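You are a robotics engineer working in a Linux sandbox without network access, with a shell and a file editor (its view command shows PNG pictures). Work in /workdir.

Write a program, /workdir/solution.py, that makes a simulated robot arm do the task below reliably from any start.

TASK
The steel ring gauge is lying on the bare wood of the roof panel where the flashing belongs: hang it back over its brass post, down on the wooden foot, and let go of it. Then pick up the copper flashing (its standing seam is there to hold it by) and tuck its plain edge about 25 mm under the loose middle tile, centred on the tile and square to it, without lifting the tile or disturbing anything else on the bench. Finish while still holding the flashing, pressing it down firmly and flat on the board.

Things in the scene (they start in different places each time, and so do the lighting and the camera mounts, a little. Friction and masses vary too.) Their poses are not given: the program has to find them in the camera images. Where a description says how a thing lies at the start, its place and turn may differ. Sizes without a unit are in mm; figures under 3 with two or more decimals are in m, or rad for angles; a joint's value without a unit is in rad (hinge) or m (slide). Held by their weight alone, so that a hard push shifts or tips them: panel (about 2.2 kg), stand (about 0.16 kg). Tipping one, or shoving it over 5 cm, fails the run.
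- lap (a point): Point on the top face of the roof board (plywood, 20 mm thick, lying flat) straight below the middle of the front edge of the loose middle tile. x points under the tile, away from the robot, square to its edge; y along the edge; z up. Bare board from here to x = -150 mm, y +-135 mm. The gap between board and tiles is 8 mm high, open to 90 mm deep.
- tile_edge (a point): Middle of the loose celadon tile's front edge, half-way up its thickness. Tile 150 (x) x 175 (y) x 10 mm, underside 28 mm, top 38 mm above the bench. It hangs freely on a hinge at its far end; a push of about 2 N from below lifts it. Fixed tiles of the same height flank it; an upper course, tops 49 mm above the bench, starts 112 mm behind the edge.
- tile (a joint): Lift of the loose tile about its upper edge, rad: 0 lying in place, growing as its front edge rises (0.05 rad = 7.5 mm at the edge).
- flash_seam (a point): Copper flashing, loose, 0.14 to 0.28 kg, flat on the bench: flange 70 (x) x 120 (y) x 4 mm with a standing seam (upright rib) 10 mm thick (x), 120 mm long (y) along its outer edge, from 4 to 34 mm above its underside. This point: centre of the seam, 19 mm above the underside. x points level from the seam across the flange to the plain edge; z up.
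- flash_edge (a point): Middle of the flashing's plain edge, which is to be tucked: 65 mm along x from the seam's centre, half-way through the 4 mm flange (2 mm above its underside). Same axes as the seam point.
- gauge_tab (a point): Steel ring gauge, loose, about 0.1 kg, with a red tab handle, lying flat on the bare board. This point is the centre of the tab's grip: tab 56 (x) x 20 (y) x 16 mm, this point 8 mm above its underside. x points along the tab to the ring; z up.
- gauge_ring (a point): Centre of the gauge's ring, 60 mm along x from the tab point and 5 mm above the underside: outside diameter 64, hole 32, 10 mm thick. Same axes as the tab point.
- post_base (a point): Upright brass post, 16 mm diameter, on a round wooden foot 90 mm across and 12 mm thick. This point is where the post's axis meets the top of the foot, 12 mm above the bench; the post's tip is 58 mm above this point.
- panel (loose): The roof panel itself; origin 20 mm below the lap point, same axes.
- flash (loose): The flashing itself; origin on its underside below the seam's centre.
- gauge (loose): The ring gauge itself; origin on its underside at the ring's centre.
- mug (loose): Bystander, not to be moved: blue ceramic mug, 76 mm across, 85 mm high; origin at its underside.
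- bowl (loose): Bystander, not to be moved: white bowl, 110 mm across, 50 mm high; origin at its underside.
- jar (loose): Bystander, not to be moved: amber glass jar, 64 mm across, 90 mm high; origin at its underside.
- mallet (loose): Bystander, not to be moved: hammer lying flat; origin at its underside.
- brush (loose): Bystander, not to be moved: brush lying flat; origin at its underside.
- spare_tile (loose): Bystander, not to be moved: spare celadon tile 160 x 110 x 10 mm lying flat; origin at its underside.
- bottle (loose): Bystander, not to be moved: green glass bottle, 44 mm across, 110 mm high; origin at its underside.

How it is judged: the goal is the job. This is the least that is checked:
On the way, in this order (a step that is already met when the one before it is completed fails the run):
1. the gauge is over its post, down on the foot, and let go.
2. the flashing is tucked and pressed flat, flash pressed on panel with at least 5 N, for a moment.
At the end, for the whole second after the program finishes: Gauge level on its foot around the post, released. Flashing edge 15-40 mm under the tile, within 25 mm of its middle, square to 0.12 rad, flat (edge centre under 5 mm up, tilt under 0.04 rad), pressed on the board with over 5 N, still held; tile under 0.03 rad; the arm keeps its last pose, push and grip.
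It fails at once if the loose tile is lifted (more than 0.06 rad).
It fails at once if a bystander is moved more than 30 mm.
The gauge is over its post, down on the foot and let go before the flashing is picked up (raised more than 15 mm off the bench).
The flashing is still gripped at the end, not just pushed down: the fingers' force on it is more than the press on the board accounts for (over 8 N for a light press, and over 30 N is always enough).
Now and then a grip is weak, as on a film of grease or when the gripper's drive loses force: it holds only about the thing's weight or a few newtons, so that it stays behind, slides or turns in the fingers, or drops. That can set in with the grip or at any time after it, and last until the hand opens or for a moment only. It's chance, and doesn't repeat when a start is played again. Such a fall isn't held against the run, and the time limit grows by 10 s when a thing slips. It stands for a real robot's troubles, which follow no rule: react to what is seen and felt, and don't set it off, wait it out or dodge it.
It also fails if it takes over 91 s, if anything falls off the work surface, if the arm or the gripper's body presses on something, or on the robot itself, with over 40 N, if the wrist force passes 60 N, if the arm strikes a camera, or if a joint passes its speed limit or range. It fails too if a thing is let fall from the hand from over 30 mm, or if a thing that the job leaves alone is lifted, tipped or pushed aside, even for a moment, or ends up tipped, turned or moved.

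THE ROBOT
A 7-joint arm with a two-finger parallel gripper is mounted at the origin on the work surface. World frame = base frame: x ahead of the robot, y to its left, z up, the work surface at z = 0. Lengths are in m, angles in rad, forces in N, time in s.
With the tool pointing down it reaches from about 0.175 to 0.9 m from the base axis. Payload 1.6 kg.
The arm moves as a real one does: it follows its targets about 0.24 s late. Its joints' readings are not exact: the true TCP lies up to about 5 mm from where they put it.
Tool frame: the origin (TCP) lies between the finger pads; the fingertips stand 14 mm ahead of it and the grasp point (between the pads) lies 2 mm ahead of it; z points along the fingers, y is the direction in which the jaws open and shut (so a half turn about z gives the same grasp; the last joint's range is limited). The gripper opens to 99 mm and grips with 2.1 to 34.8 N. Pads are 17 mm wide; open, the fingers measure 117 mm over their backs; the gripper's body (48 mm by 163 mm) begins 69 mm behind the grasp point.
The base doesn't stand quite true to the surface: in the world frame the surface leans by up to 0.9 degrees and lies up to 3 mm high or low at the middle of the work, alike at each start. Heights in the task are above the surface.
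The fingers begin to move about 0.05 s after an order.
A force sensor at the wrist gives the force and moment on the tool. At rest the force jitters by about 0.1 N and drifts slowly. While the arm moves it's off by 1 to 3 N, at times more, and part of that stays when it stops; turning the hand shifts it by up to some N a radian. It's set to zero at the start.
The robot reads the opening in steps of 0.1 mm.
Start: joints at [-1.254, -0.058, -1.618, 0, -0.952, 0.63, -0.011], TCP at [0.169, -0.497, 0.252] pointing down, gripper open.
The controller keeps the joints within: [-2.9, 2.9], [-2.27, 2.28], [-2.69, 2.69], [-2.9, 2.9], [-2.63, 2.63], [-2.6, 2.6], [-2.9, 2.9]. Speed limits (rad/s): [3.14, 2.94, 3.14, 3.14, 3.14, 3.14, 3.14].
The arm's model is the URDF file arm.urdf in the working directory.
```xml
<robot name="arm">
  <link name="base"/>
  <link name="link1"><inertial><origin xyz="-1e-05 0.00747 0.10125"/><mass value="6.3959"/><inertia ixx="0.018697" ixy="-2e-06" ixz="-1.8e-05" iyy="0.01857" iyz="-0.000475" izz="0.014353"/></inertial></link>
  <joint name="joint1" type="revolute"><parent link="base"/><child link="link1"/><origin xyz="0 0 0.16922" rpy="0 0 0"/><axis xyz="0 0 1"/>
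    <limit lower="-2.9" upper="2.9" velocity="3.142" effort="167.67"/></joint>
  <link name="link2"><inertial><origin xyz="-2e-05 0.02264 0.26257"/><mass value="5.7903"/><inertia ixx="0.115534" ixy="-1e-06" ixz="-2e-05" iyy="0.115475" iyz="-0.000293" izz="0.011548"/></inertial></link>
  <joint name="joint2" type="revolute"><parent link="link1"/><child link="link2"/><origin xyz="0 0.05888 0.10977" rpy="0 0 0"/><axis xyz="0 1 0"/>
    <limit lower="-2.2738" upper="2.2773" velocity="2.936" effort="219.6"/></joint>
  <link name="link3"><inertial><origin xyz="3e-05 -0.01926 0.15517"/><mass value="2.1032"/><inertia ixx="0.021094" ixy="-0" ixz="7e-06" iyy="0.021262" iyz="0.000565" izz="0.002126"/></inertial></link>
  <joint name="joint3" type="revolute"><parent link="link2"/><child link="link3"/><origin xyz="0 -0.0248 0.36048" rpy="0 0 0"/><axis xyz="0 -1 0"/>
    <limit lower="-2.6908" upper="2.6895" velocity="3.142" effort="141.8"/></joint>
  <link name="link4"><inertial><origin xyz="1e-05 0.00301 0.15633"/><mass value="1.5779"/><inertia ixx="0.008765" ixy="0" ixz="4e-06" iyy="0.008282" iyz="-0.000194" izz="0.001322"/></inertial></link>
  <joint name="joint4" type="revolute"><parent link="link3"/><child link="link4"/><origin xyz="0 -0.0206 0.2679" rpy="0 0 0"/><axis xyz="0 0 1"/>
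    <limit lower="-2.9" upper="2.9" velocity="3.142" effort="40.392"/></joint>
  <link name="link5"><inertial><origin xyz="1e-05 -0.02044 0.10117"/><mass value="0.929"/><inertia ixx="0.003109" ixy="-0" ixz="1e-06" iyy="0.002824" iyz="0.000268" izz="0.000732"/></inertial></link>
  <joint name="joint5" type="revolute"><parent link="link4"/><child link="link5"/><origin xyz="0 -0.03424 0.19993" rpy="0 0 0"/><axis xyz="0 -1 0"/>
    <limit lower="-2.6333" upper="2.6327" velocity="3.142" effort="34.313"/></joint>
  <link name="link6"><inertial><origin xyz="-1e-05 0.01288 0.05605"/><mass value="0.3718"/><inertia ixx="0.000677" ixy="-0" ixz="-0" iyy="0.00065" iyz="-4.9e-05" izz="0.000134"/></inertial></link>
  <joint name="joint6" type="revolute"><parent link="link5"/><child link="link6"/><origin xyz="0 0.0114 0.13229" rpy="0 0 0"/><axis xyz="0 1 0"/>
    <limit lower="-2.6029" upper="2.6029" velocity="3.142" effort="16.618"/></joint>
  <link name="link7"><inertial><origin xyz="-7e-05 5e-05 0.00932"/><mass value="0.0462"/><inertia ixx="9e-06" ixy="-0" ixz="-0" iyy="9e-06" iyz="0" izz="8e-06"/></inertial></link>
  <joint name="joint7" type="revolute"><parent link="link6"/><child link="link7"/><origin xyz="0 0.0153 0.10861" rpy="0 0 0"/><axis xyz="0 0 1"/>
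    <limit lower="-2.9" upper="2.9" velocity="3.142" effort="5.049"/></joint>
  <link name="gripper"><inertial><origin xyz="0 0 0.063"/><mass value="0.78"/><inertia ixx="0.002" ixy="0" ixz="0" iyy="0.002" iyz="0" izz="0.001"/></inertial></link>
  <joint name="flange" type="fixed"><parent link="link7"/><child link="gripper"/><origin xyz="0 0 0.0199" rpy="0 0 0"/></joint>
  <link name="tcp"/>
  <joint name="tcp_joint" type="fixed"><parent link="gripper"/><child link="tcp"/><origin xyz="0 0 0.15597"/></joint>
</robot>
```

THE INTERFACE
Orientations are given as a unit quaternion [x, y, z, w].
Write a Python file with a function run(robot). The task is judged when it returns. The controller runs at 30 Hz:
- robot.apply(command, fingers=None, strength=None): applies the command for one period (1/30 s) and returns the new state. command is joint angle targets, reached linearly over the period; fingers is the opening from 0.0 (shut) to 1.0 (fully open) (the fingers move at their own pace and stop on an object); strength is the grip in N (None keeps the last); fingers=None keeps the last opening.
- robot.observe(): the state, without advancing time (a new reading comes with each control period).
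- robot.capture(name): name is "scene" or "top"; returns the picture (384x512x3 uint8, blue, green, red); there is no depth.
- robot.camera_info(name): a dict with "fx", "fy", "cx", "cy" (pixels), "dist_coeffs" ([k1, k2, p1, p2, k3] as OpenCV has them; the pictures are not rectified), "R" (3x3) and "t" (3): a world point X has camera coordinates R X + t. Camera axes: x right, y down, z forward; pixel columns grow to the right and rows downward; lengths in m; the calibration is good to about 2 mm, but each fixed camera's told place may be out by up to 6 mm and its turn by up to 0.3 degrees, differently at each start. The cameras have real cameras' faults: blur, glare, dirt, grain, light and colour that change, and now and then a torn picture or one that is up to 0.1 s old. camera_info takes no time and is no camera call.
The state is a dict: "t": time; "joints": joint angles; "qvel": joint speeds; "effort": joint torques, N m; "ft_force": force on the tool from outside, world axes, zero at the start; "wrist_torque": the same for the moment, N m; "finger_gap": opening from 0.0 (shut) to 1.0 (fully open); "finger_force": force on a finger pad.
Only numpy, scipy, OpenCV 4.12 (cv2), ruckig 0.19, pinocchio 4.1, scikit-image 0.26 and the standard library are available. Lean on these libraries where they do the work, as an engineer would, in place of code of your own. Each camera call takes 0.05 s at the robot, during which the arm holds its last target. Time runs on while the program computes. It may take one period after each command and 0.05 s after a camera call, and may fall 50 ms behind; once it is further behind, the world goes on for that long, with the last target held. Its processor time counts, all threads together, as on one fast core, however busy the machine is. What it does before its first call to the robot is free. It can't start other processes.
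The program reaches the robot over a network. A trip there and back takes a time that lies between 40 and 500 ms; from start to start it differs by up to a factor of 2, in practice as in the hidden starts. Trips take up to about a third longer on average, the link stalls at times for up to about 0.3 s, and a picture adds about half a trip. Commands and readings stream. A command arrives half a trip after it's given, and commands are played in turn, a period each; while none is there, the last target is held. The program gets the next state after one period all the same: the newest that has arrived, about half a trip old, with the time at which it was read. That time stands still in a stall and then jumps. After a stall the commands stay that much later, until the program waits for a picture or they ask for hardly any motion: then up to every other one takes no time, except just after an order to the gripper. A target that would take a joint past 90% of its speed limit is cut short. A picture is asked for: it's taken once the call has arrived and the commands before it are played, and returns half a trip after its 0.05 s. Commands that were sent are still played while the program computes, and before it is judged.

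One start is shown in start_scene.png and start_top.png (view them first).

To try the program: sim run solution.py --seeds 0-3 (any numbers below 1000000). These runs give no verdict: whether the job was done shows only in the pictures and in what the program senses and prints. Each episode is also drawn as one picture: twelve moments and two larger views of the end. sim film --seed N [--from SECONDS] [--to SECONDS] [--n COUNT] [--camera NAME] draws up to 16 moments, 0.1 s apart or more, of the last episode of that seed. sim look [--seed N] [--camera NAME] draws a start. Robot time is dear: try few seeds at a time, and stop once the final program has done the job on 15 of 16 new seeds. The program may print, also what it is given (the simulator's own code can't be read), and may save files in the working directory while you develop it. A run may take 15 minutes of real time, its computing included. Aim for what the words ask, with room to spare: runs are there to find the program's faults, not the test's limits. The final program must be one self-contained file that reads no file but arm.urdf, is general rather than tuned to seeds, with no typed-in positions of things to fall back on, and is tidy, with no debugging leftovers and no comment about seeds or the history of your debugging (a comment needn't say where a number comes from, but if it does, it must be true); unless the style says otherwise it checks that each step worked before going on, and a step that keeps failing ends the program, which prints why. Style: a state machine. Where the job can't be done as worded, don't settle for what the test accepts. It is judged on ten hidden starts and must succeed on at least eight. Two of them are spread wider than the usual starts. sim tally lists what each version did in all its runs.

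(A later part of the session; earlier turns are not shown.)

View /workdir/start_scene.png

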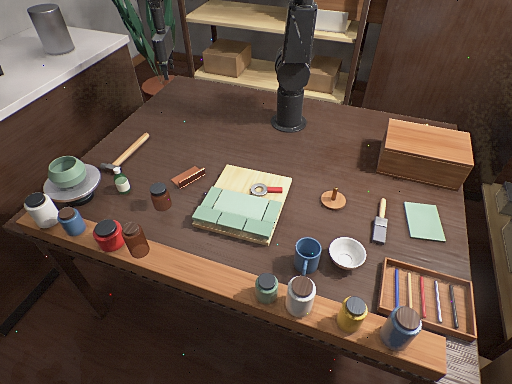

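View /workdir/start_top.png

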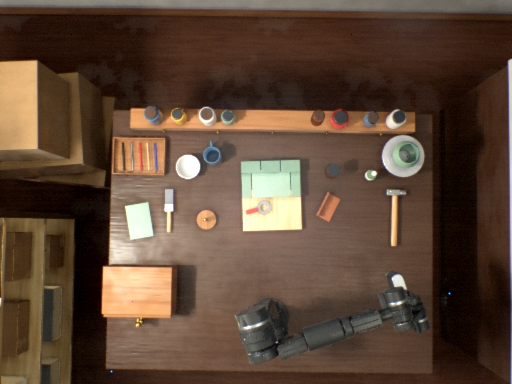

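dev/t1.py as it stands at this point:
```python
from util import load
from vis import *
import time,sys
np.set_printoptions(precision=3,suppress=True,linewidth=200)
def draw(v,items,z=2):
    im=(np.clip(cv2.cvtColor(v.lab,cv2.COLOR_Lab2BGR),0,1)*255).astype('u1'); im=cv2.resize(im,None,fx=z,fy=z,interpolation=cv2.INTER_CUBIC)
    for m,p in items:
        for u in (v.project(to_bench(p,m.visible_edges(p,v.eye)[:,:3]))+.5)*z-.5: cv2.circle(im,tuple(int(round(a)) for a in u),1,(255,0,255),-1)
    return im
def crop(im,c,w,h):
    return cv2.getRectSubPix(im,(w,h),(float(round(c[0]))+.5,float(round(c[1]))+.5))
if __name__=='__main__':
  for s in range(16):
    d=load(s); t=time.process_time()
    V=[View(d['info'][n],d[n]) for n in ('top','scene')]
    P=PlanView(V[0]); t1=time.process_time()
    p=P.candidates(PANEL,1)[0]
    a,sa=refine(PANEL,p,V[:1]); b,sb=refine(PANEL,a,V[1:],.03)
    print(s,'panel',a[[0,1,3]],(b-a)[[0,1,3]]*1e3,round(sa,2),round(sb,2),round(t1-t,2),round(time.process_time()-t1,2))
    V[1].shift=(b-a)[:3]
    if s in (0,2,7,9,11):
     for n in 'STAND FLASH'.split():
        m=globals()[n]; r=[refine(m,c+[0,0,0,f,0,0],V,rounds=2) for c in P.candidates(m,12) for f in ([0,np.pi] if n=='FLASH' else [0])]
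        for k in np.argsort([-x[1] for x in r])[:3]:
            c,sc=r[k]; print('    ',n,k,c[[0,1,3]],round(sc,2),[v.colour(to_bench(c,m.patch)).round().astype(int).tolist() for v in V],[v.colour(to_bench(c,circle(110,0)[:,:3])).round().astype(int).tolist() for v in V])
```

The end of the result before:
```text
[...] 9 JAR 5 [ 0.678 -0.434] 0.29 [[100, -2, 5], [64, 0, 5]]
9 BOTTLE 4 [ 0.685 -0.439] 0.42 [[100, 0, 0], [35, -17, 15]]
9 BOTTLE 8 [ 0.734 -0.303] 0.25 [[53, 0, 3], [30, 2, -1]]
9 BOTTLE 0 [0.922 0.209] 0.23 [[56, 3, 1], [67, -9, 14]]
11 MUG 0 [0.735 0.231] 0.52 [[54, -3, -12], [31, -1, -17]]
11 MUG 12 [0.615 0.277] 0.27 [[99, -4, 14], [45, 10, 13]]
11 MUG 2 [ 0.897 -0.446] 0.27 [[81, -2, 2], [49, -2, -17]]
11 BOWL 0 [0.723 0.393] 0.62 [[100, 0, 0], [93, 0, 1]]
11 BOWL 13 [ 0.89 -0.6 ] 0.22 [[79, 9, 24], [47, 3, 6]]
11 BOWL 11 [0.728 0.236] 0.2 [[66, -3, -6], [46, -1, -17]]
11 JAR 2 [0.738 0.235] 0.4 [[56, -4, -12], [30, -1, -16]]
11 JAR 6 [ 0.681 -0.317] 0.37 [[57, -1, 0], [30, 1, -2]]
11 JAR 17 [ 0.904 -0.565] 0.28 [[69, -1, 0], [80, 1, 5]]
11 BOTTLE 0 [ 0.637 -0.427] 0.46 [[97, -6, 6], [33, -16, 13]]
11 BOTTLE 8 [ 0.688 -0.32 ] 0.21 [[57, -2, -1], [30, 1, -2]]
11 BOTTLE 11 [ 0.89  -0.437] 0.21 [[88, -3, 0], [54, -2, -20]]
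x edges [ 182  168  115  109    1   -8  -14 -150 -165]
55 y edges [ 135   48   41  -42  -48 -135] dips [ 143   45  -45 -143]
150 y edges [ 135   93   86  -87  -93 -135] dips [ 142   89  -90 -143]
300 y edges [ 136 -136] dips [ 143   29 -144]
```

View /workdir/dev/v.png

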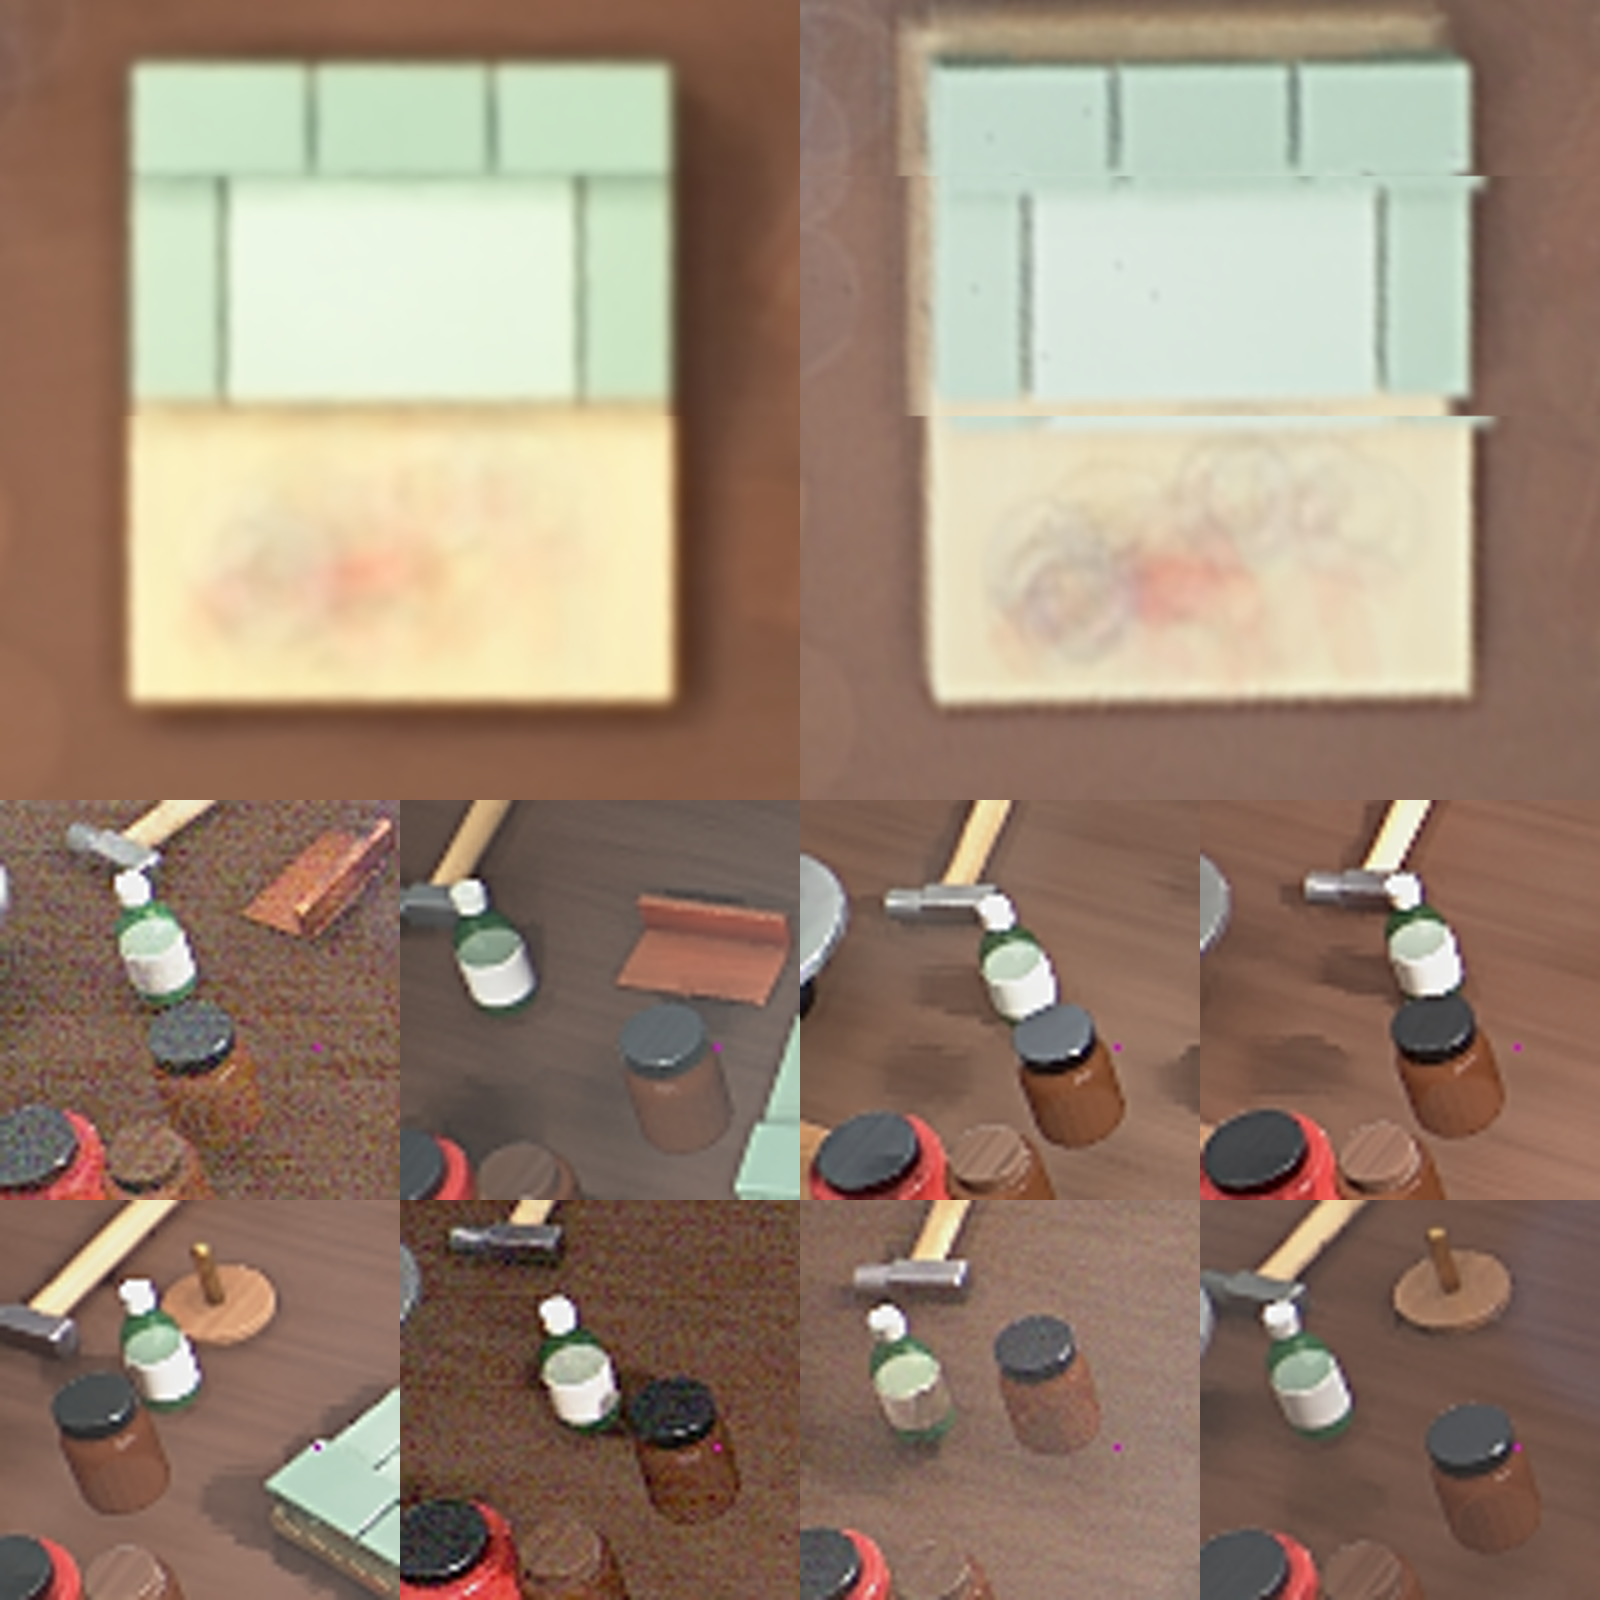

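```bash
cd /workdir/dev; sed -i 's/170, 135/168, 135/g' vis.py; cat > t3.py <<'E'
from t1 import *
tiles=[];rows=[]
for s in range(16):
    d=load(s)
    V=[View(d['info'][n],d[n]) for n in ('top','scene')]
    P=PlanView(V[0]); p=P.candidates(PANEL,1)[0]
    a,sa=refine(PANEL,p,V[:1]); b,sb=refine(PANEL,a,V[1:],.03); V[1].shift=(b-a)[:3]
    found=[(PANEL,a)]; out=''
    rows.append((s,*a[:2],*(b-a)[:2],*V[1].eye,*V[0].eye))
    for n in 'BOWL MUG STAND BOTTLE JAR GAUGE FLASH'.split():
        m=globals()[n]
        C=[c for c in P.candidates(m,25 if n!='GAUGE' else 300) if c[0]<.84 and (abs(c[1])<.5 or c[0]<.65) and (all(mm.distance(pp,c[:3]+[0,0,.01])>.01 for mm,pp in found) if n!='GAUGE' else PANEL.distance(a,c[:3])<.001)][:8]
        if n=='FLASH': C=C+[make_pose(to_bench(c,[.06,0,0]),c[3]+np.pi) for c in C]
        if n=='GAUGE': C=[c+[0,0,.02,0,0,0] for c in C]
        r=sorted([refine(m,c,V,rounds=3,blockers=found) for c in C],key=lambda x:-x[1])
        c,sc=r[0]
        out+=f' {n[:3]} {sc:.2f}/{r[1][1]:.2f}'
        if n in('STAND','GAUGE','FLASH','BOWL'):
            t,st=refine(m,c,V[:1],blockers=found);u,su=refine(m,c,V[1:],blockers=found)
            if n in ('STAND','BOWL'): rows.append((s,*t[:2],*((u-t)[:2]+V[1].shift[:2]),*V[1].eye,*V[0].eye))
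            if n!='BOWL': print('    ',n,c[[0,1,3]],((u-t)[[0,1,3]]*1e3).round(1),round(st,2),round(su,2),[v.colour(to_bench(c,m.patch)).round().astype(int).tolist() for v in V],[v.colour(to_bench(c,circle(110,0)[:,:3])).round().astype(int).tolist() for v in V] if n=='FLASH' else '')
        found.append((m,c))
    print(s,out)
    ims=[draw(v,found) for v in V]
    tiles.append(np.hstack([crop(ims[k],V[k].project(to_bench(p,m.edges[:,:3].mean(0)))*2,160,160) for m,p in (found[3],found[6],found[7]) for k in (0,1)]))
cv2.imwrite('v.png',np.hstack([np.vstack(tiles[:8]),np.vstack(tiles[8:])]))
R=np.array(rows); k=(R[:,1:3]-R[:,5:7])/R[:,7:8]-(R[:,1:3]-R[:,8:10])/R[:,10:11]
A=np.zeros((len(R)*2,3+32));y=R[:,3:5].ravel()
for i,r in enumerate(R):
    for j in (0,1): A[2*i+j,:3]=k[i,j]*np.array([1,r[1]-.55,r[2]]);A[2*i+j,3+2*int(r[0])+j]=1
A=np.vstack([A,np.eye(35)[3:]*.2]);y=np.r_[y,np.zeros(32)]
x=np.linalg.lstsq(A,y)[0];sd=(A@x-y).std();print('plane z0,sx,sy (1e-3)',x[:3]*1e3,np.sqrt(np.diag(np.linalg.inv(A.T@A)))[:3]*sd*1e3,sd)
E
python3 t3.py
```

View /workdir/dev/v.png

```text
     STAND [0.515 0.332 0.   ] [-5.6  0.1  0. ] 0.66 0.53 [[72, 19, 36], [64, 15, 28]] 
     GAUGE [0.542 0.166 1.924] [-0.8  0.2 14.1] 0.53 0.54 [[70, 38, 29], [61, 50, 24]] 
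     FLASH [ 0.525 -0.331  4.647] [7.3 1.4 0. ] 0.63 0.38 [[76, 26, 41], [59, 22, 23]] [[40, 13, 20], [45, 9, 11]]
0  BOW 0.70/0.21 MUG 0.50/0.32 STA 0.56/0.10 BOT 0.42/0.22 JAR 0.40/0.14 GAU 0.53/0.46 FLA 0.47/0.47
     STAND [0.567 0.356 0.   ] [-7.5 -4.2  0. ] 0.67 0.61 [[78, 18, 34], [64, 15, 25]] 
     GAUGE [0.495 0.002 1.178] [ 0.  -0.8 39.3] 0.55 0.55 [[64, 53, 33], [60, 45, 20]] 
     FLASH [ 0.544 -0.3    0.181] [3.9 2.8 0. ] 0.56 0.5 [[59, 31, 38], [53, 20, 20]] [[43, 9, 14], [42, 5, 7]]
1  BOW 0.66/0.25 MUG 0.46/0.32 STA 0.56/0.21 BOT 0.44/0.22 JAR 0.36/0.19 GAU 0.55/0.35 FLA 0.51/0.51
     STAND [ 0.516 -0.241  0.   ] [3.6 1.8 0. ] 0.67 0.6 [[59, 21, 42], [70, 14, 33]] 
     GAUGE [0.531 0.05  5.301] [ -2.8  -2.6 -23.6] 0.53 0.49 [[58, 57, 40], [60, 49, 26]] 
     FLASH [0.766 0.017 2.88 ] [  3.3  -1.9 -81.2] 0.53 0.34 [[76, -18, 18], [90, -2, 12]] [[37, 12, 20], [75, 9, 15]]
2  BOW 0.59/0.25 MUG 0.55/0.33 STA 0.61/0.16 BOT 0.45/0.31 JAR 0.40/0.19 GAU 0.50/0.28 FLA 0.45/0.43
     STAND [0.556 0.321 0.   ] [-5.5 -4.8  0. ] 0.64 0.57 [[75, 18, 37], [76, 13, 32]] 
     GAUGE [0.453 0.066 1.162] [ 0.  -1.9 23.6] 0.58 0.57 [[62, 56, 36], [59, 52, 26]] 
     FLASH [ 0.501 -0.204  4.466] [ 3.6  1.1 -4.7] 0.6 0.51 [[51, 31, 37], [44, 23, 26]] [[42, 13, 19], [48, 14, 17]]
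3  BOW 0.67/0.23 MUG 0.58/0.31 STA 0.52/0.11 BOT 0.45/0.24 JAR 0.43/0.13 GAU 0.57/0.36 FLA 0.54/0.54
     STAND [ 0.528 -0.422  0.   ] [4.2 2.8 0. ] 0.63 0.43 [[58, 21, 37], [66, 16, 28]] 
     GAUGE [ 0.519 -0.033  1.676] [-2.8  0.7 49.7] 0.58 0.57 [[60, 59, 42], [64, 43, 20]] 
     FLASH [ 0.67  -0.178  6.045] [0.  7.3 0. ] 0.0 0.46 [[77, -18, 17], [56, -4, 6]] [[42, 11, 19], [54, 5, 7]]
4  BOW 0.60/0.25 MUG 0.48/0.34 STA 0.51/0.17 BOT 0.49/0.23 JAR 0.38/0.23 GAU 0.57/0.26 FLA 0.48/0.44
     STAND [ 0.396 -0.252  0.   ] [ 7.6 -1.2  0. ] 0.63 0.47 [[66, 15, 27], [54, 15, 28]] 
     GAUGE [0.48  0.175 1.848] [-0.9 -1.2 64.4] 0.53 0.6 [[68, 50, 24], [61, 45, 26]] 
     FLASH [0.503 0.375 5.998] [-0.2 -4.1 14.1] 0.52 0.55 [[77, 26, 35], [63, 26, 33]] [[52, 12, 13], [43, 10, 14]]
5  BOW 0.71/0.25 MUG 0.53/0.28 STA 0.49/0.22 BOT 0.40/0.21 JAR 0.37/0.19 GAU 0.56/0.29 FLA 0.55/0.53
     STAND [0.534 0.275 0.   ] [-3.  -2.5  0. ] 0.68 0.6 [[74, 25, 44], [83, 5, 26]] 
     GAUGE [0.482 0.058 4.671] [ 1.8 -1.7 37.7] 0.59 0.45 [[61, 59, 37], [73, 29, 11]] 
     FLASH [ 0.454 -0.186  4.385] [4.4 2.6 0. ] 0.59 0.41 [[71, 34, 44], [65, 18, 17]] [[46, 16, 21], [61, 7, 9]]
6  BOW 0.69/0.25 MUG 0.51/0.33 STA 0.62/0.11 BOT 0.42/0.20 JAR 0.37/0.16 GAU 0.52/0.25 FLA 0.47/0.47
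     STAND [ 0.542 -0.423  0.   ] [4.1 0.8 0. ] 0.65 0.49 [[71, 23, 40], [53, 12, 19]] 
     GAUGE [ 0.492 -0.028  5.194] [  1.3  -1.1 -14.1] 0.53 0.53 [[65, 52, 37], [51, 50, 26]] 
     FLASH [0.572 0.309 2.094] [-2.2 -3.4 -9.4] 0.56 0.37 [[69, 34, 47], [47, 17, 21]] [[43, 19, 28], [37, 9, 11]]
7  BOW 0.74/0.24 MUG 0.56/0.30 STA 0.55/0.14 BOT 0.48/0.26 JAR 0.41/0.17 GAU 0.52/0.29 FLA 0.45/0.44
     STAND [0.442 0.402 0.   ] [-2.2 -0.3  0. ] 0.63 0.6 [[56, 18, 31], [73, 13, 29]] 
     GAUGE [0.497 0.155 1.571] [-1.9  1.4 62.8] 0.58 0.52 [[60, 56, 38], [63, 46, 22]] 
     FLASH [0.679 0.183 6.48 ] [-6.2 -0.6  9.4] 0.67 0.62 [[73, -15, 14], [55, 1, 19]] [[32, 15, 21], [51, 15, 18]]
8  BOW 0.72/0.21 MUG 0.54/0.29 STA 0.61/0.20 BOT 0.47/0.24 JAR 0.40/0.22 GAU 0.54/0.35 FLA 0.52/0.47
     STAND [0.352 0.276 0.   ] [-4.2 -5.9  0. ] 0.66 0.63 [[97, -8, 36], [74, 13, 33]] 
     GAUGE [ 0.488 -0.126  0.173] [  3.6  -4.  -65.4] 0.4 0.54 [[72, 39, 26], [59, 51, 28]] 
     FLASH [ 0.397 -0.428  7.354] [12.   4.9 15.7] 0.58 0.54 [[86, 7, 43], [55, 31, 34]] [[55, 19, 24], [41, 14, 17]]
9  BOW 0.56/0.23 MUG 0.54/0.33 STA 0.59/0.16 BOT 0.40/0.26 JAR 0.45/0.13 GAU 0.45/0.43 FLA 0.50/0.50
     STAND [0.444 0.406 0.   ] [-7.3 -4.8  0. ] 0.69 0.64 [[80, 19, 37], [70, 15, 28]] 
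     GAUGE [ 0.471 -0.169  5.393] [ 2.7 -1.2 -9.4] 0.52 0.54 [[64, 54, 35], [61, 43, 20]] 
     FLASH [ 0.61  -0.335  3.903] [ 3.6 -0.1  0. ] 0.62 0.38 [[73, 32, 42], [58, 19, 22]] [[42, 17, 17], [46, 7, 8]]
10  BOW 0.65/0.26 MUG 0.53/0.30 STA 0.57/0.15 BOT 0.47/0.27 JAR 0.41/0.16 GAU 0.52/0.27 FLA 0.49/0.49
     STAND [0.619 0.28  0.   ] [-3.6 -5.5  0. ] 0.59 0.64 [[99, -5, 21], [68, 15, 31]] 
     GAUGE [0.417 0.136 1.636] [-0.6 -3.4 45.6] 0.36 0.58 [[84, 19, 16], [54, 52, 26]] 
     FLASH [ 0.426 -0.378  5.995] [ 4.7 -2.2  9.4] 0.44 0.49 [[95, -3, 27], [43, 22, 23]] [[74, 7, 15], [37, 9, 12]]
11  BOW 0.61/0.21 MUG 0.52/0.27 STA 0.56/0.15 BOT 0.44/0.21 JAR 0.40/0.18 GAU 0.45/0.39 FLA 0.44/0.44
     STAND [0.582 0.375 0.   ] [-5.7 -5.7  0. ] 0.67 0.56 [[73, 25, 42], [70, 16, 28]] 
     GAUGE [0.47  0.063 1.505] [-0.4 -2.6 51.3] 0.55 0.43 [[61, 56, 37], [74, 27, 10]] 
     FLASH [ 0.557 -0.309  0.851] [  9.5  10.5 -14.1] 0.56 0.5 [[64, 41, 46], [64, 23, 19]] [[41, 16, 20], [57, 5, 7]]
12  BOW 0.65/0.23 MUG 0.52/0.31 STA 0.51/0.19 BOT 0.43/0.23 JAR 0.36/0.17 GAU 0.48/0.29 FLA 0.50/0.50
     STAND [ 0.56  -0.406  0.   ] [1.5 1.2 0. ] 0.57 0.54 [[47, 16, 29], [67, 15, 28]] 
     GAUGE [ 0.471 -0.118  0.089] [ -0.2  -1.9 -28.3] 0.53 0.51 [[51, 54, 35], [62, 49, 24]] 
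     FLASH [0.575 0.254 7.372] [-5.6 -6.1  0. ] 0.61 0.58 [[69, 35, 41], [68, 27, 32]] [[38, 13, 18], [56, 15, 17]]
13  BOW 0.67/0.22 MUG 0.51/0.28 STA 0.55/0.17 BOT 0.49/0.25 JAR 0.47/0.17 GAU 0.52/0.28 FLA 0.54/0.54
     STAND [0.358 0.328 0.   ] [ 0. -2.  0.] 0.65 0.59 [[73, 16, 36], [75, 12, 31]] 
     GAUGE [0.452 0.096 1.636] [ 1.1 -0.3 26.2] 0.56 0.58 [[59, 56, 38], [60, 49, 26]] 
     FLASH [0.457 0.539 4.673] [ 11.3   3.5 -28.3] 0.44 0.34 [[51, 7, 16], [53, 13, 19]] [[54, 6, 15], [57, 10, 15]]
14  BOW 0.69/0.26 MUG 0.54/0.30 STA 0.61/0.18 BOT 0.44/0.24 JAR 0.42/0.18 GAU 0.57/0.33 FLA 0.38/0.38
     STAND [ 0.52  -0.333  0.   ] [5.2 2.9 0. ] 0.69 0.48 [[68, 23, 41], [52, 10, 17]] 
     GAUGE [ 0.485 -0.026  0.827] [ 3.  -1.7  0. ] 0.63 0.53 [[64, 54, 38], [55, 37, 15]] 
     FLASH [0.364 0.34  6.503] [ 1.9 -4.2 15.7] 0.58 0.49 [[78, 22, 45], [40, 18, 17]] [[46, 16, 23], [39, 7, 7]]
15  BOW 0.70/0.20 MUG 0.54/0.33 STA 0.55/0.20 BOT 0.47/0.24 JAR 0.39/0.12 GAU 0.56/0.29 FLA 0.52/0.49
plane z0,sx,sy (1e-3) [-1.99   9.557 14.322] [1.112 2.918 1.06 ] 0.0013810939281808667
```

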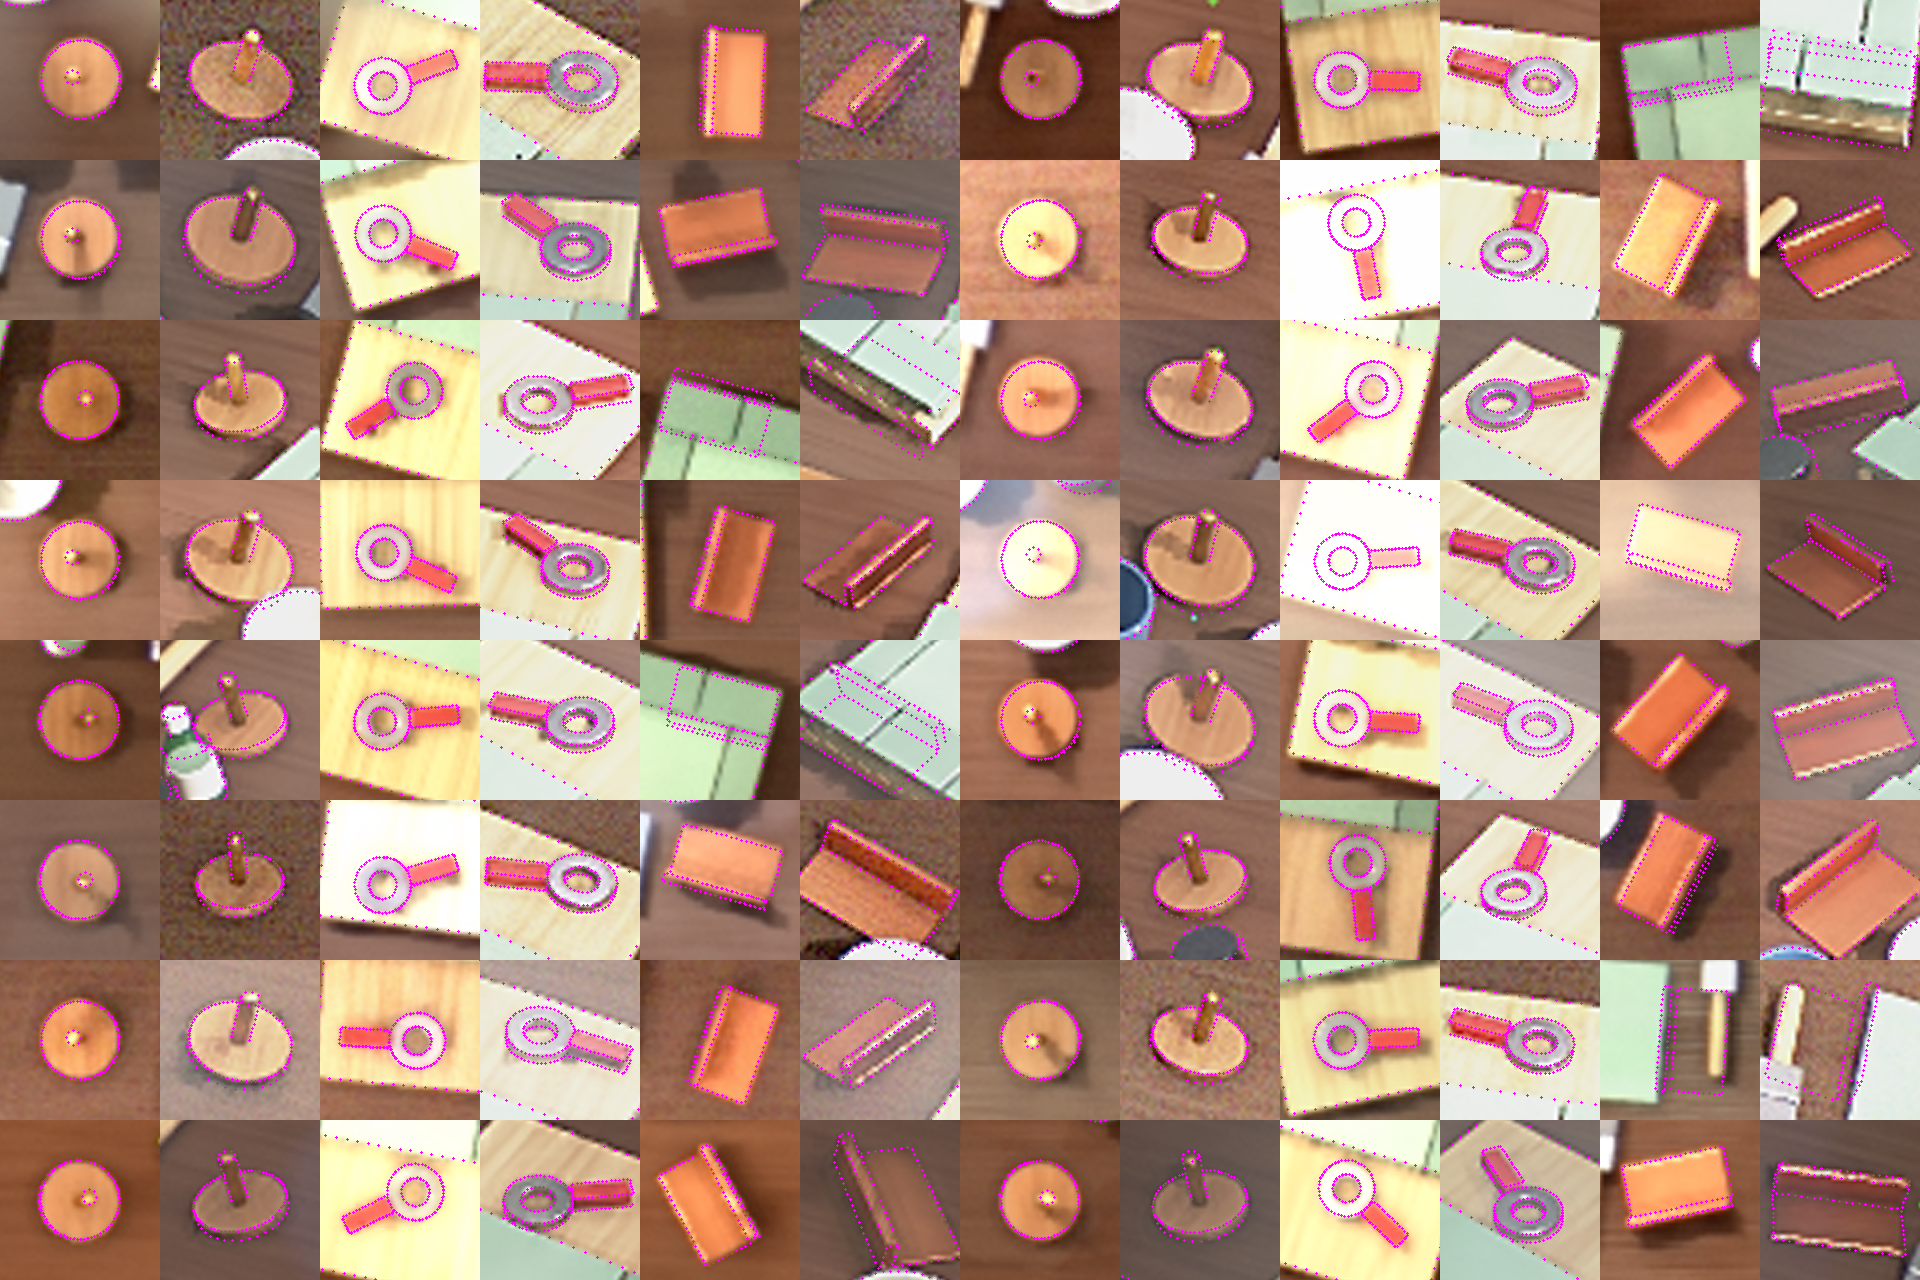

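```bash
cd /workdir/dev; cat > arm.py <<'E'
import pinocchio as pin
import ruckig
PERIOD=1/30
class Arm:
    FREE = [0, 1, 2, 3, 4, 6]
    DOWN = np.diag([-1.0, 1.0, -1.0])
    def __init__(self, robot):
        self.model = pin.buildModelFromUrdf("arm.urdf")
        self.data, self.frame = self.model.createData(), self.model.getFrameId("tcp")
        self.robot = robot
        self.state = robot.observe()
        self.q = np.array(self.state["joints"])
        self.target = self.pose(); self.log=[]
    def pose(self):
        pin.framesForwardKinematics(self.model, self.data, np.asarray(self.state["joints"]))
        tcp = self.data.oMf[self.frame]
        angles = Rotation.from_matrix(BENCH_R.T @ tcp.rotation @ self.DOWN).as_euler("ZYX")
        return np.r_[BENCH_R.T @ (tcp.translation - BENCH_P), angles]
    def solve(self, pose):
        position, turn, q = BENCH_R @ pose[:3] + BENCH_P, BENCH_R @ rotation(pose) @ self.DOWN, self.q.copy()
        for _ in range(12):
            jacobian = pin.computeFrameJacobian(self.model, self.data, q, self.frame, pin.LOCAL_WORLD_ALIGNED)
            pin.framesForwardKinematics(self.model, self.data, q)
            tcp = self.data.oMf[self.frame]
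            error = np.r_[position - tcp.translation, pin.log3(turn @ tcp.rotation.T)]
            if np.abs(error).max() < 1e-6:
                return q
            q[self.FREE] += np.linalg.solve(jacobian[:, self.FREE], error)
        raise RuntimeError
    def step(self, pose=None, **grip):
        if pose is not None:
            self.q, self.target = self.solve(pose), np.array(pose)
        self.state = self.robot.apply(self.q, **grip)
        s=self.state; self.log.append(np.r_[s['t'],self.target,self.pose(),s['ft_force'],s['wrist_torque'],s['finger_gap'],s['finger_force']])
    def move(self, goal, speed=0.4, until=None):
        plan = ruckig.InputParameter(6)
        plan.current_position, plan.target_position = list(self.target), list(goal)
        plan.max_velocity = [speed] * 3 + [1.6] * 3
        plan.max_acceleration, plan.max_jerk = [1.0] * 3 + [4.0] * 3, [6.0] * 3 + [25.0] * 3
        plan.synchronization = ruckig.Synchronization.Phase
        course = ruckig.Trajectory(6)
        ruckig.Ruckig(6).calculate(plan, course)
        for t in np.arange(PERIOD, course.duration + PERIOD, PERIOD):
            self.step(np.array(course.at_time(min(t, course.duration))[0]))
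            if until and until(): return True
        return False
    def wait(self,s,**g):
        for _ in range(round(s/PERIOD)): self.step(**g)
E
cat vis.py arm.py > probe.py; cat >> probe.py <<'E'
def run(robot):
    a=Arm(robot); a.step(fingers=0.1,strength=20); print(a.target)
    for x,y in [(.33,-.42),(.60,-.42),(.27,0),(.64,-.22),(.36,.40),(.55,.215)]:
        az=np.arctan2(y,x)*0+(np.pi/2 if y==.215 else 0)
        a.move(make_pose([x,y,.14],az)); a.move(make_pose([x,y,.032],az)); a.wait(.6)
        f0=a.state['ft_force'][2]
        a.move(make_pose([x,y,0],az),.012,lambda:a.state['ft_force'][2]-f0>2.5)
        p=a.pose();print(len(a.log),p.round(4),a.target[2]); a.step(make_pose([x,y,p[2]],az)); a.wait(.6); a.move(make_pose([x,y,.14],az))
    np.save('/workdir/dev/log.npy',a.log)
E
cd ..; sim run dev/probe.py --seeds 3
```

```text
seed 3: ran (41.98 s)
  peaks (forces smoothed over 0.04 s; joint_speed as a share of its limit): {'wrist_N': 24.2, 'joint_speed': 0.65}
  printed:
    [ 1.68932635e-01 -4.96633895e-01  2.51842508e-01 -1.24299424e+00
      1.43342134e-03  8.47549521e-05]
    164 [ 3.3e-01 -4.2e-01  5.6e-03  1.0e-04  0.0e+00  0.0e+00] 0.0013366563145999696
    369 [ 6.0e-01 -4.2e-01  7.1e-03 -0.0e+00  1.0e-04  1.0e-04] 0.0021366563145999683
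    573 [0.27   0.     0.0111 0.     0.     0.    ] 0.006936656314599967
    775 [ 0.64   -0.22    0.0102  0.      0.     -0.    ] 0.006136656314599968
    981 [ 3.60e-01  4.00e-01  1.66e-02 -0.00e+00  1.00e-04 -1.00e-04] 0.012136656314599977
    1172 [5.5000e-01 2.1500e-01 1.5300e-02 1.5708e+00 0.0000e+00 1.0000e-04] 0.010936656314599967
seed 3 drawn, picture: /workdir/pics/film_17_3.png
1 run
```

```bash
cd /workdir/dev; python3 -c "
import numpy as np
np.set_printoptions(precision=2,suppress=True,linewidth=200)
L=np.load('log.npy')
for r in L[358:392]: print('%.2f'%r[0],np.array([r[3],r[9]])*1e3,r[13:19])
print()
for r in L[795:935:4]: print('%.2f'%r[0],r[1:4]*1e3,r[7:10]*1e3,r[13:21])
P=np.array([[.33,-.42,5.6],[.6,-.42,7.1],[.27,0,11.1],[.64,-.22,10.2],[.36,.4,16.6],[.55,.215,15.3]])
A=np.c_[np.ones(6),P[:,0]-.55,P[:,1]];x=np.linalg.lstsq(A,P[:,2]-14)[0];print(x,A@x-P[:,2]+14)
print(L[:40:2,19])
"
```

View /workdir/pics/film_17_3.png

```text
11.92 [ 6.14 10.92] [-0.92  0.12 -0.56 -0.    0.01 -0.  ]
11.95 [ 5.74 10.52] [-0.83  0.31 -0.9   0.01  0.01 -0.  ]
11.98 [ 5.34 10.13] [-0.91  0.37 -0.82 -0.    0.01  0.  ]
12.02 [4.94 9.73] [-1.27 -0.01 -0.59 -0.    0.02  0.  ]
12.05 [4.54 9.34] [-1.42 -0.15 -0.73 -0.    0.02 -0.  ]
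12.08 [4.14 8.94] [-1.41  0.02 -0.55  0.    0.01  0.  ]
12.12 [3.74 8.54] [-1.16  0.22 -0.26  0.    0.01 -0.  ]
12.15 [3.34 8.14] [-1.29 -0.05 -0.44 -0.    0.01 -0.  ]
12.18 [2.94 7.74] [-1.47 -0.16 -0.36  0.    0.02 -0.  ]
12.22 [2.54 7.34] [-1.62 -0.14 -0.38 -0.    0.02  0.  ]
12.25 [2.14 7.13] [-2.13  0.56  6.17  0.19  0.19  0.02]
12.28 [7.13 7.11] [-2.73  0.87  7.47  0.28  0.3   0.01]
12.31 [7.13 7.11] [-2.76  1.12  6.98  0.29  0.33  0.02]
12.35 [7.13 7.1 ] [-3.33  1.51  7.87  0.36  0.42  0.02]
12.38 [7.13 7.07] [-3.99  1.79 10.21  0.45  0.52  0.02]
12.41 [7.13 7.05] [-4.24  1.73 11.54  0.49  0.61  0.03]
12.44 [7.13 7.03] [-4.87  2.23 13.17  0.57  0.7   0.03]
12.47 [7.13 7.  ] [-5.5   2.47 14.65  0.65  0.78  0.03]
12.52 [7.13 7.  ] [-5.24  2.44 14.53  0.63  0.78  0.04]
12.53 [7.13 7.  ] [-5.45  2.64 14.44  0.63  0.77  0.05]
12.58 [7.13 7.05] [-4.62  2.07 10.79  0.51  0.65  0.03]
12.62 [7.13 7.09] [-3.8   1.61  8.63  0.4   0.51  0.03]
12.64 [7.13 7.1 ] [-3.41  1.25  7.74  0.36  0.46  0.02]
12.68 [7.13 7.11] [-3.23  1.11  6.76  0.3   0.38  0.02]
12.72 [7.13 7.12] [-3.11  1.1   6.23  0.26  0.34  0.02]
12.75 [7.13 7.14] [-2.8   0.5   5.69  0.24  0.29  0.02]
12.78 [7.13 7.14] [-2.65  0.64  5.12  0.21  0.25  0.02]
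12.82 [7.13 7.15] [-2.36  0.76  4.78  0.19  0.23  0.01]
12.85 [7.13 7.15] [-2.33  0.43  4.6   0.18  0.21  0.02]
12.88 [7.13 7.15] [-2.24  0.59  4.37  0.17  0.2   0.01]
12.92 [7.17 7.15] [-2.    0.66  4.48  0.16  0.19  0.01]
12.94 [7.43 7.15] [-2.02  0.58  4.4   0.15  0.18  0.02]
12.98 [8.13 7.16] [-2.07  0.46  4.32  0.15  0.17  0.01]
12.99 [9.51 7.16] [-2.19  0.56  4.19  0.15  0.17  0.01]

26.48 [ 640.   -220.     10.54] [ 640.03 -220.01   10.21] [-1.99  0.34  4.43  0.09  0.19  0.01  0.1   2.5 ]
26.62 [ 640.   -220.     18.21] [ 640.02 -220.01   10.21] [-2.04  0.4   4.45  0.09  0.17  0.01  0.1   2.41]
26.75 [ 640.   -220.     42.55] [ 639.97 -219.99   10.31] [-0.3  -0.12  0.01 -0.04 -0.09 -0.    0.1   0.25]
26.88 [ 640.   -220.     79.02] [ 638.37 -219.43   13.52] [-1.04 -0.07 -1.03 -0.    0.02 -0.    0.1   0.  ]
27.02 [ 640.   -220.    114.03] [ 638.75 -219.55   31.6 ] [-1.43 -0.58 -1.47 -0.    0.01 -0.    0.1   0.  ]
27.15 [ 640.   -220.    134.84] [ 640.23 -220.08   61.78] [-1.48 -0.22 -1.33 -0.    0.01  0.01  0.1   0.  ]
27.28 [ 640.   -220.    139.94] [ 641.58 -220.56   95.47] [-1.99  1.55 -0.89 -0.    0.01  0.    0.1   0.  ]
27.42 [ 639.87 -219.7   140.  ] [ 642.35 -220.83  121.88] [-0.8   0.52 -0.25 -0.    0.02  0.    0.1   0.  ]
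27.54 [ 636.4  -212.04  140.  ] [ 641.67 -220.59  133.82] [-1.24  0.02 -1.45 -0.    0.01 -0.    0.1   0.  ]
27.68 [ 625.36 -187.59  140.  ] [ 639.7  -219.87  136.63] [-1.16 -1.05 -0.72 -0.01  0.02  0.    0.1   0.  ]
27.82 [ 606.43 -145.67  140.  ] [ 636.9  -214.79  137.6 ] [-0.83 -1.57  0.17 -0.05  0.    0.01  0.1   0.  ]
27.94 [582.8  -93.33 140.  ] [ 629.61 -198.35  137.87] [ 0.5  -0.7  -1.74 -0.06 -0.01  0.    0.1   0.  ]
28.08 [558.71 -40.   140.  ] [ 614.79 -163.8   138.69] [ 0.41 -1.45 -0.88 -0.04 -0.01 -0.    0.1   0.  ]
28.22 [534.62  13.33 140.  ] [ 595.25 -118.47  139.9 ] [-0.74 -0.7  -2.1  -0.02  0.    0.    0.1   0.  ]
28.35 [510.54  66.67 140.  ] [573.08 -67.61 140.96] [-2.34 -0.12  1.56 -0.01  0.01 -0.    0.1   0.  ]
28.48 [486.45 120.   140.  ] [551.26 -18.34 141.3 ] [-1.56  0.51 -0.45  0.    0.02  0.    0.1   0.  ]
28.61 [462.37 173.33 140.  ] [527.55  34.66 141.25] [-0.96 -0.95 -1.84 -0.    0.01  0.    0.1   0.  ]
28.75 [438.28 226.67 140.  ] [502.5   91.09 141.14] [ 0.45  0.16 -0.44  0.    0.   -0.    0.1   0.  ]
28.88 [414.19 280.   140.  ] [480.43 140.9  141.07] [-0.41  1.51 -0.8  -0.    0.01  0.    0.1   0.  ]
29.02 [390.82 331.75 140.  ] [455.06 197.23 140.95] [ 0.69 -0.39 -0.83 -0.01  0.01  0.01  0.1   0.  ]
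29.15 [372.82 371.62 140.  ] [430.51 249.8  140.58] [-1.62  0.38 -1.12  0.01  0.01 -0.    0.1   0.  ]
29.28 [362.78 393.84 140.  ] [406.87 300.98 140.55] [-0.83  0.19  1.05  0.03  0.03  0.01  0.1   0.  ]
29.42 [360.06 399.88 140.  ] [386.29 344.77 140.19] [-0.39  0.31  1.24  0.05  0.02 -0.    0.1   0.  ]
29.55 [360.  400.  139.7] [371.36 374.87 139.5 ] [-2.72  0.75 -0.46  0.04  0.03  0.    0.1   0.  ]
29.68 [360.   400.   132.04] [363.67 390.22 139.25] [-0.92  0.67 -0.87  0.03  0.03  0.01  0.1   0.  ]
29.82 [360.   400.   108.06] [361.49 396.21 139.44] [-1.13  0.47 -0.4   0.01  0.02  0.    0.1   0.  ]
29.95 [360.   400.    74.76] [361.62 399.21 136.33] [-0.67 -0.02  0.93  0.    0.01  0.    0.1   0.  ]
30.08 [360.   400.    46.18] [361.58 400.48 121.31] [-1.15  0.77 -0.24 -0.    0.02  0.    0.1   0.  ]
30.22 [360.   400.    33.38] [361.03 400.36  94.72] [-1.65 -0.49  0.16 -0.    0.01 -0.    0.1   0.  ]
30.35 [360. 400.  32.] [360.23 399.59  65.73] [-1.97 -0.81  0.18 -0.01  0.01 -0.    0.1   0.  ]
30.48 [360. 400.  32.] [359.23 398.51  44.58] [-1.41 -1.03 -2.23 -0.01  0.01  0.01  0.1   0.  ]
30.62 [360. 400.  32.] [359.61 399.14  36.22] [-1.37 -0.55 -0.62 -0.    0.02  0.    0.1   0.  ]
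30.74 [360. 400.  32.] [360.41 400.25  34.63] [-1.03  0.09 -0.11  0.    0.02  0.    0.1   0.  ]
30.88 [360. 400.  32.] [360.48 400.48  33.74] [-1.04  0.08 -0.02  0.    0.02 -0.    0.1   0.  ]
31.02 [360.   400.    31.72] [360.25 400.28  32.84] [-1.31  0.37  0.02  0.    0.02  0.    0.1   0.  ]
[-1.53  5.54 13.23] [ 0.1   0.09 -0.18 -0.14  0.11  0.02]
[1.   1.   0.99 0.87 0.71 0.53 0.35 0.18 0.12 0.11 0.1  0.1  0.1  0.1  0.1  0.1  0.1  0.1  0.1  0.1 ]
```

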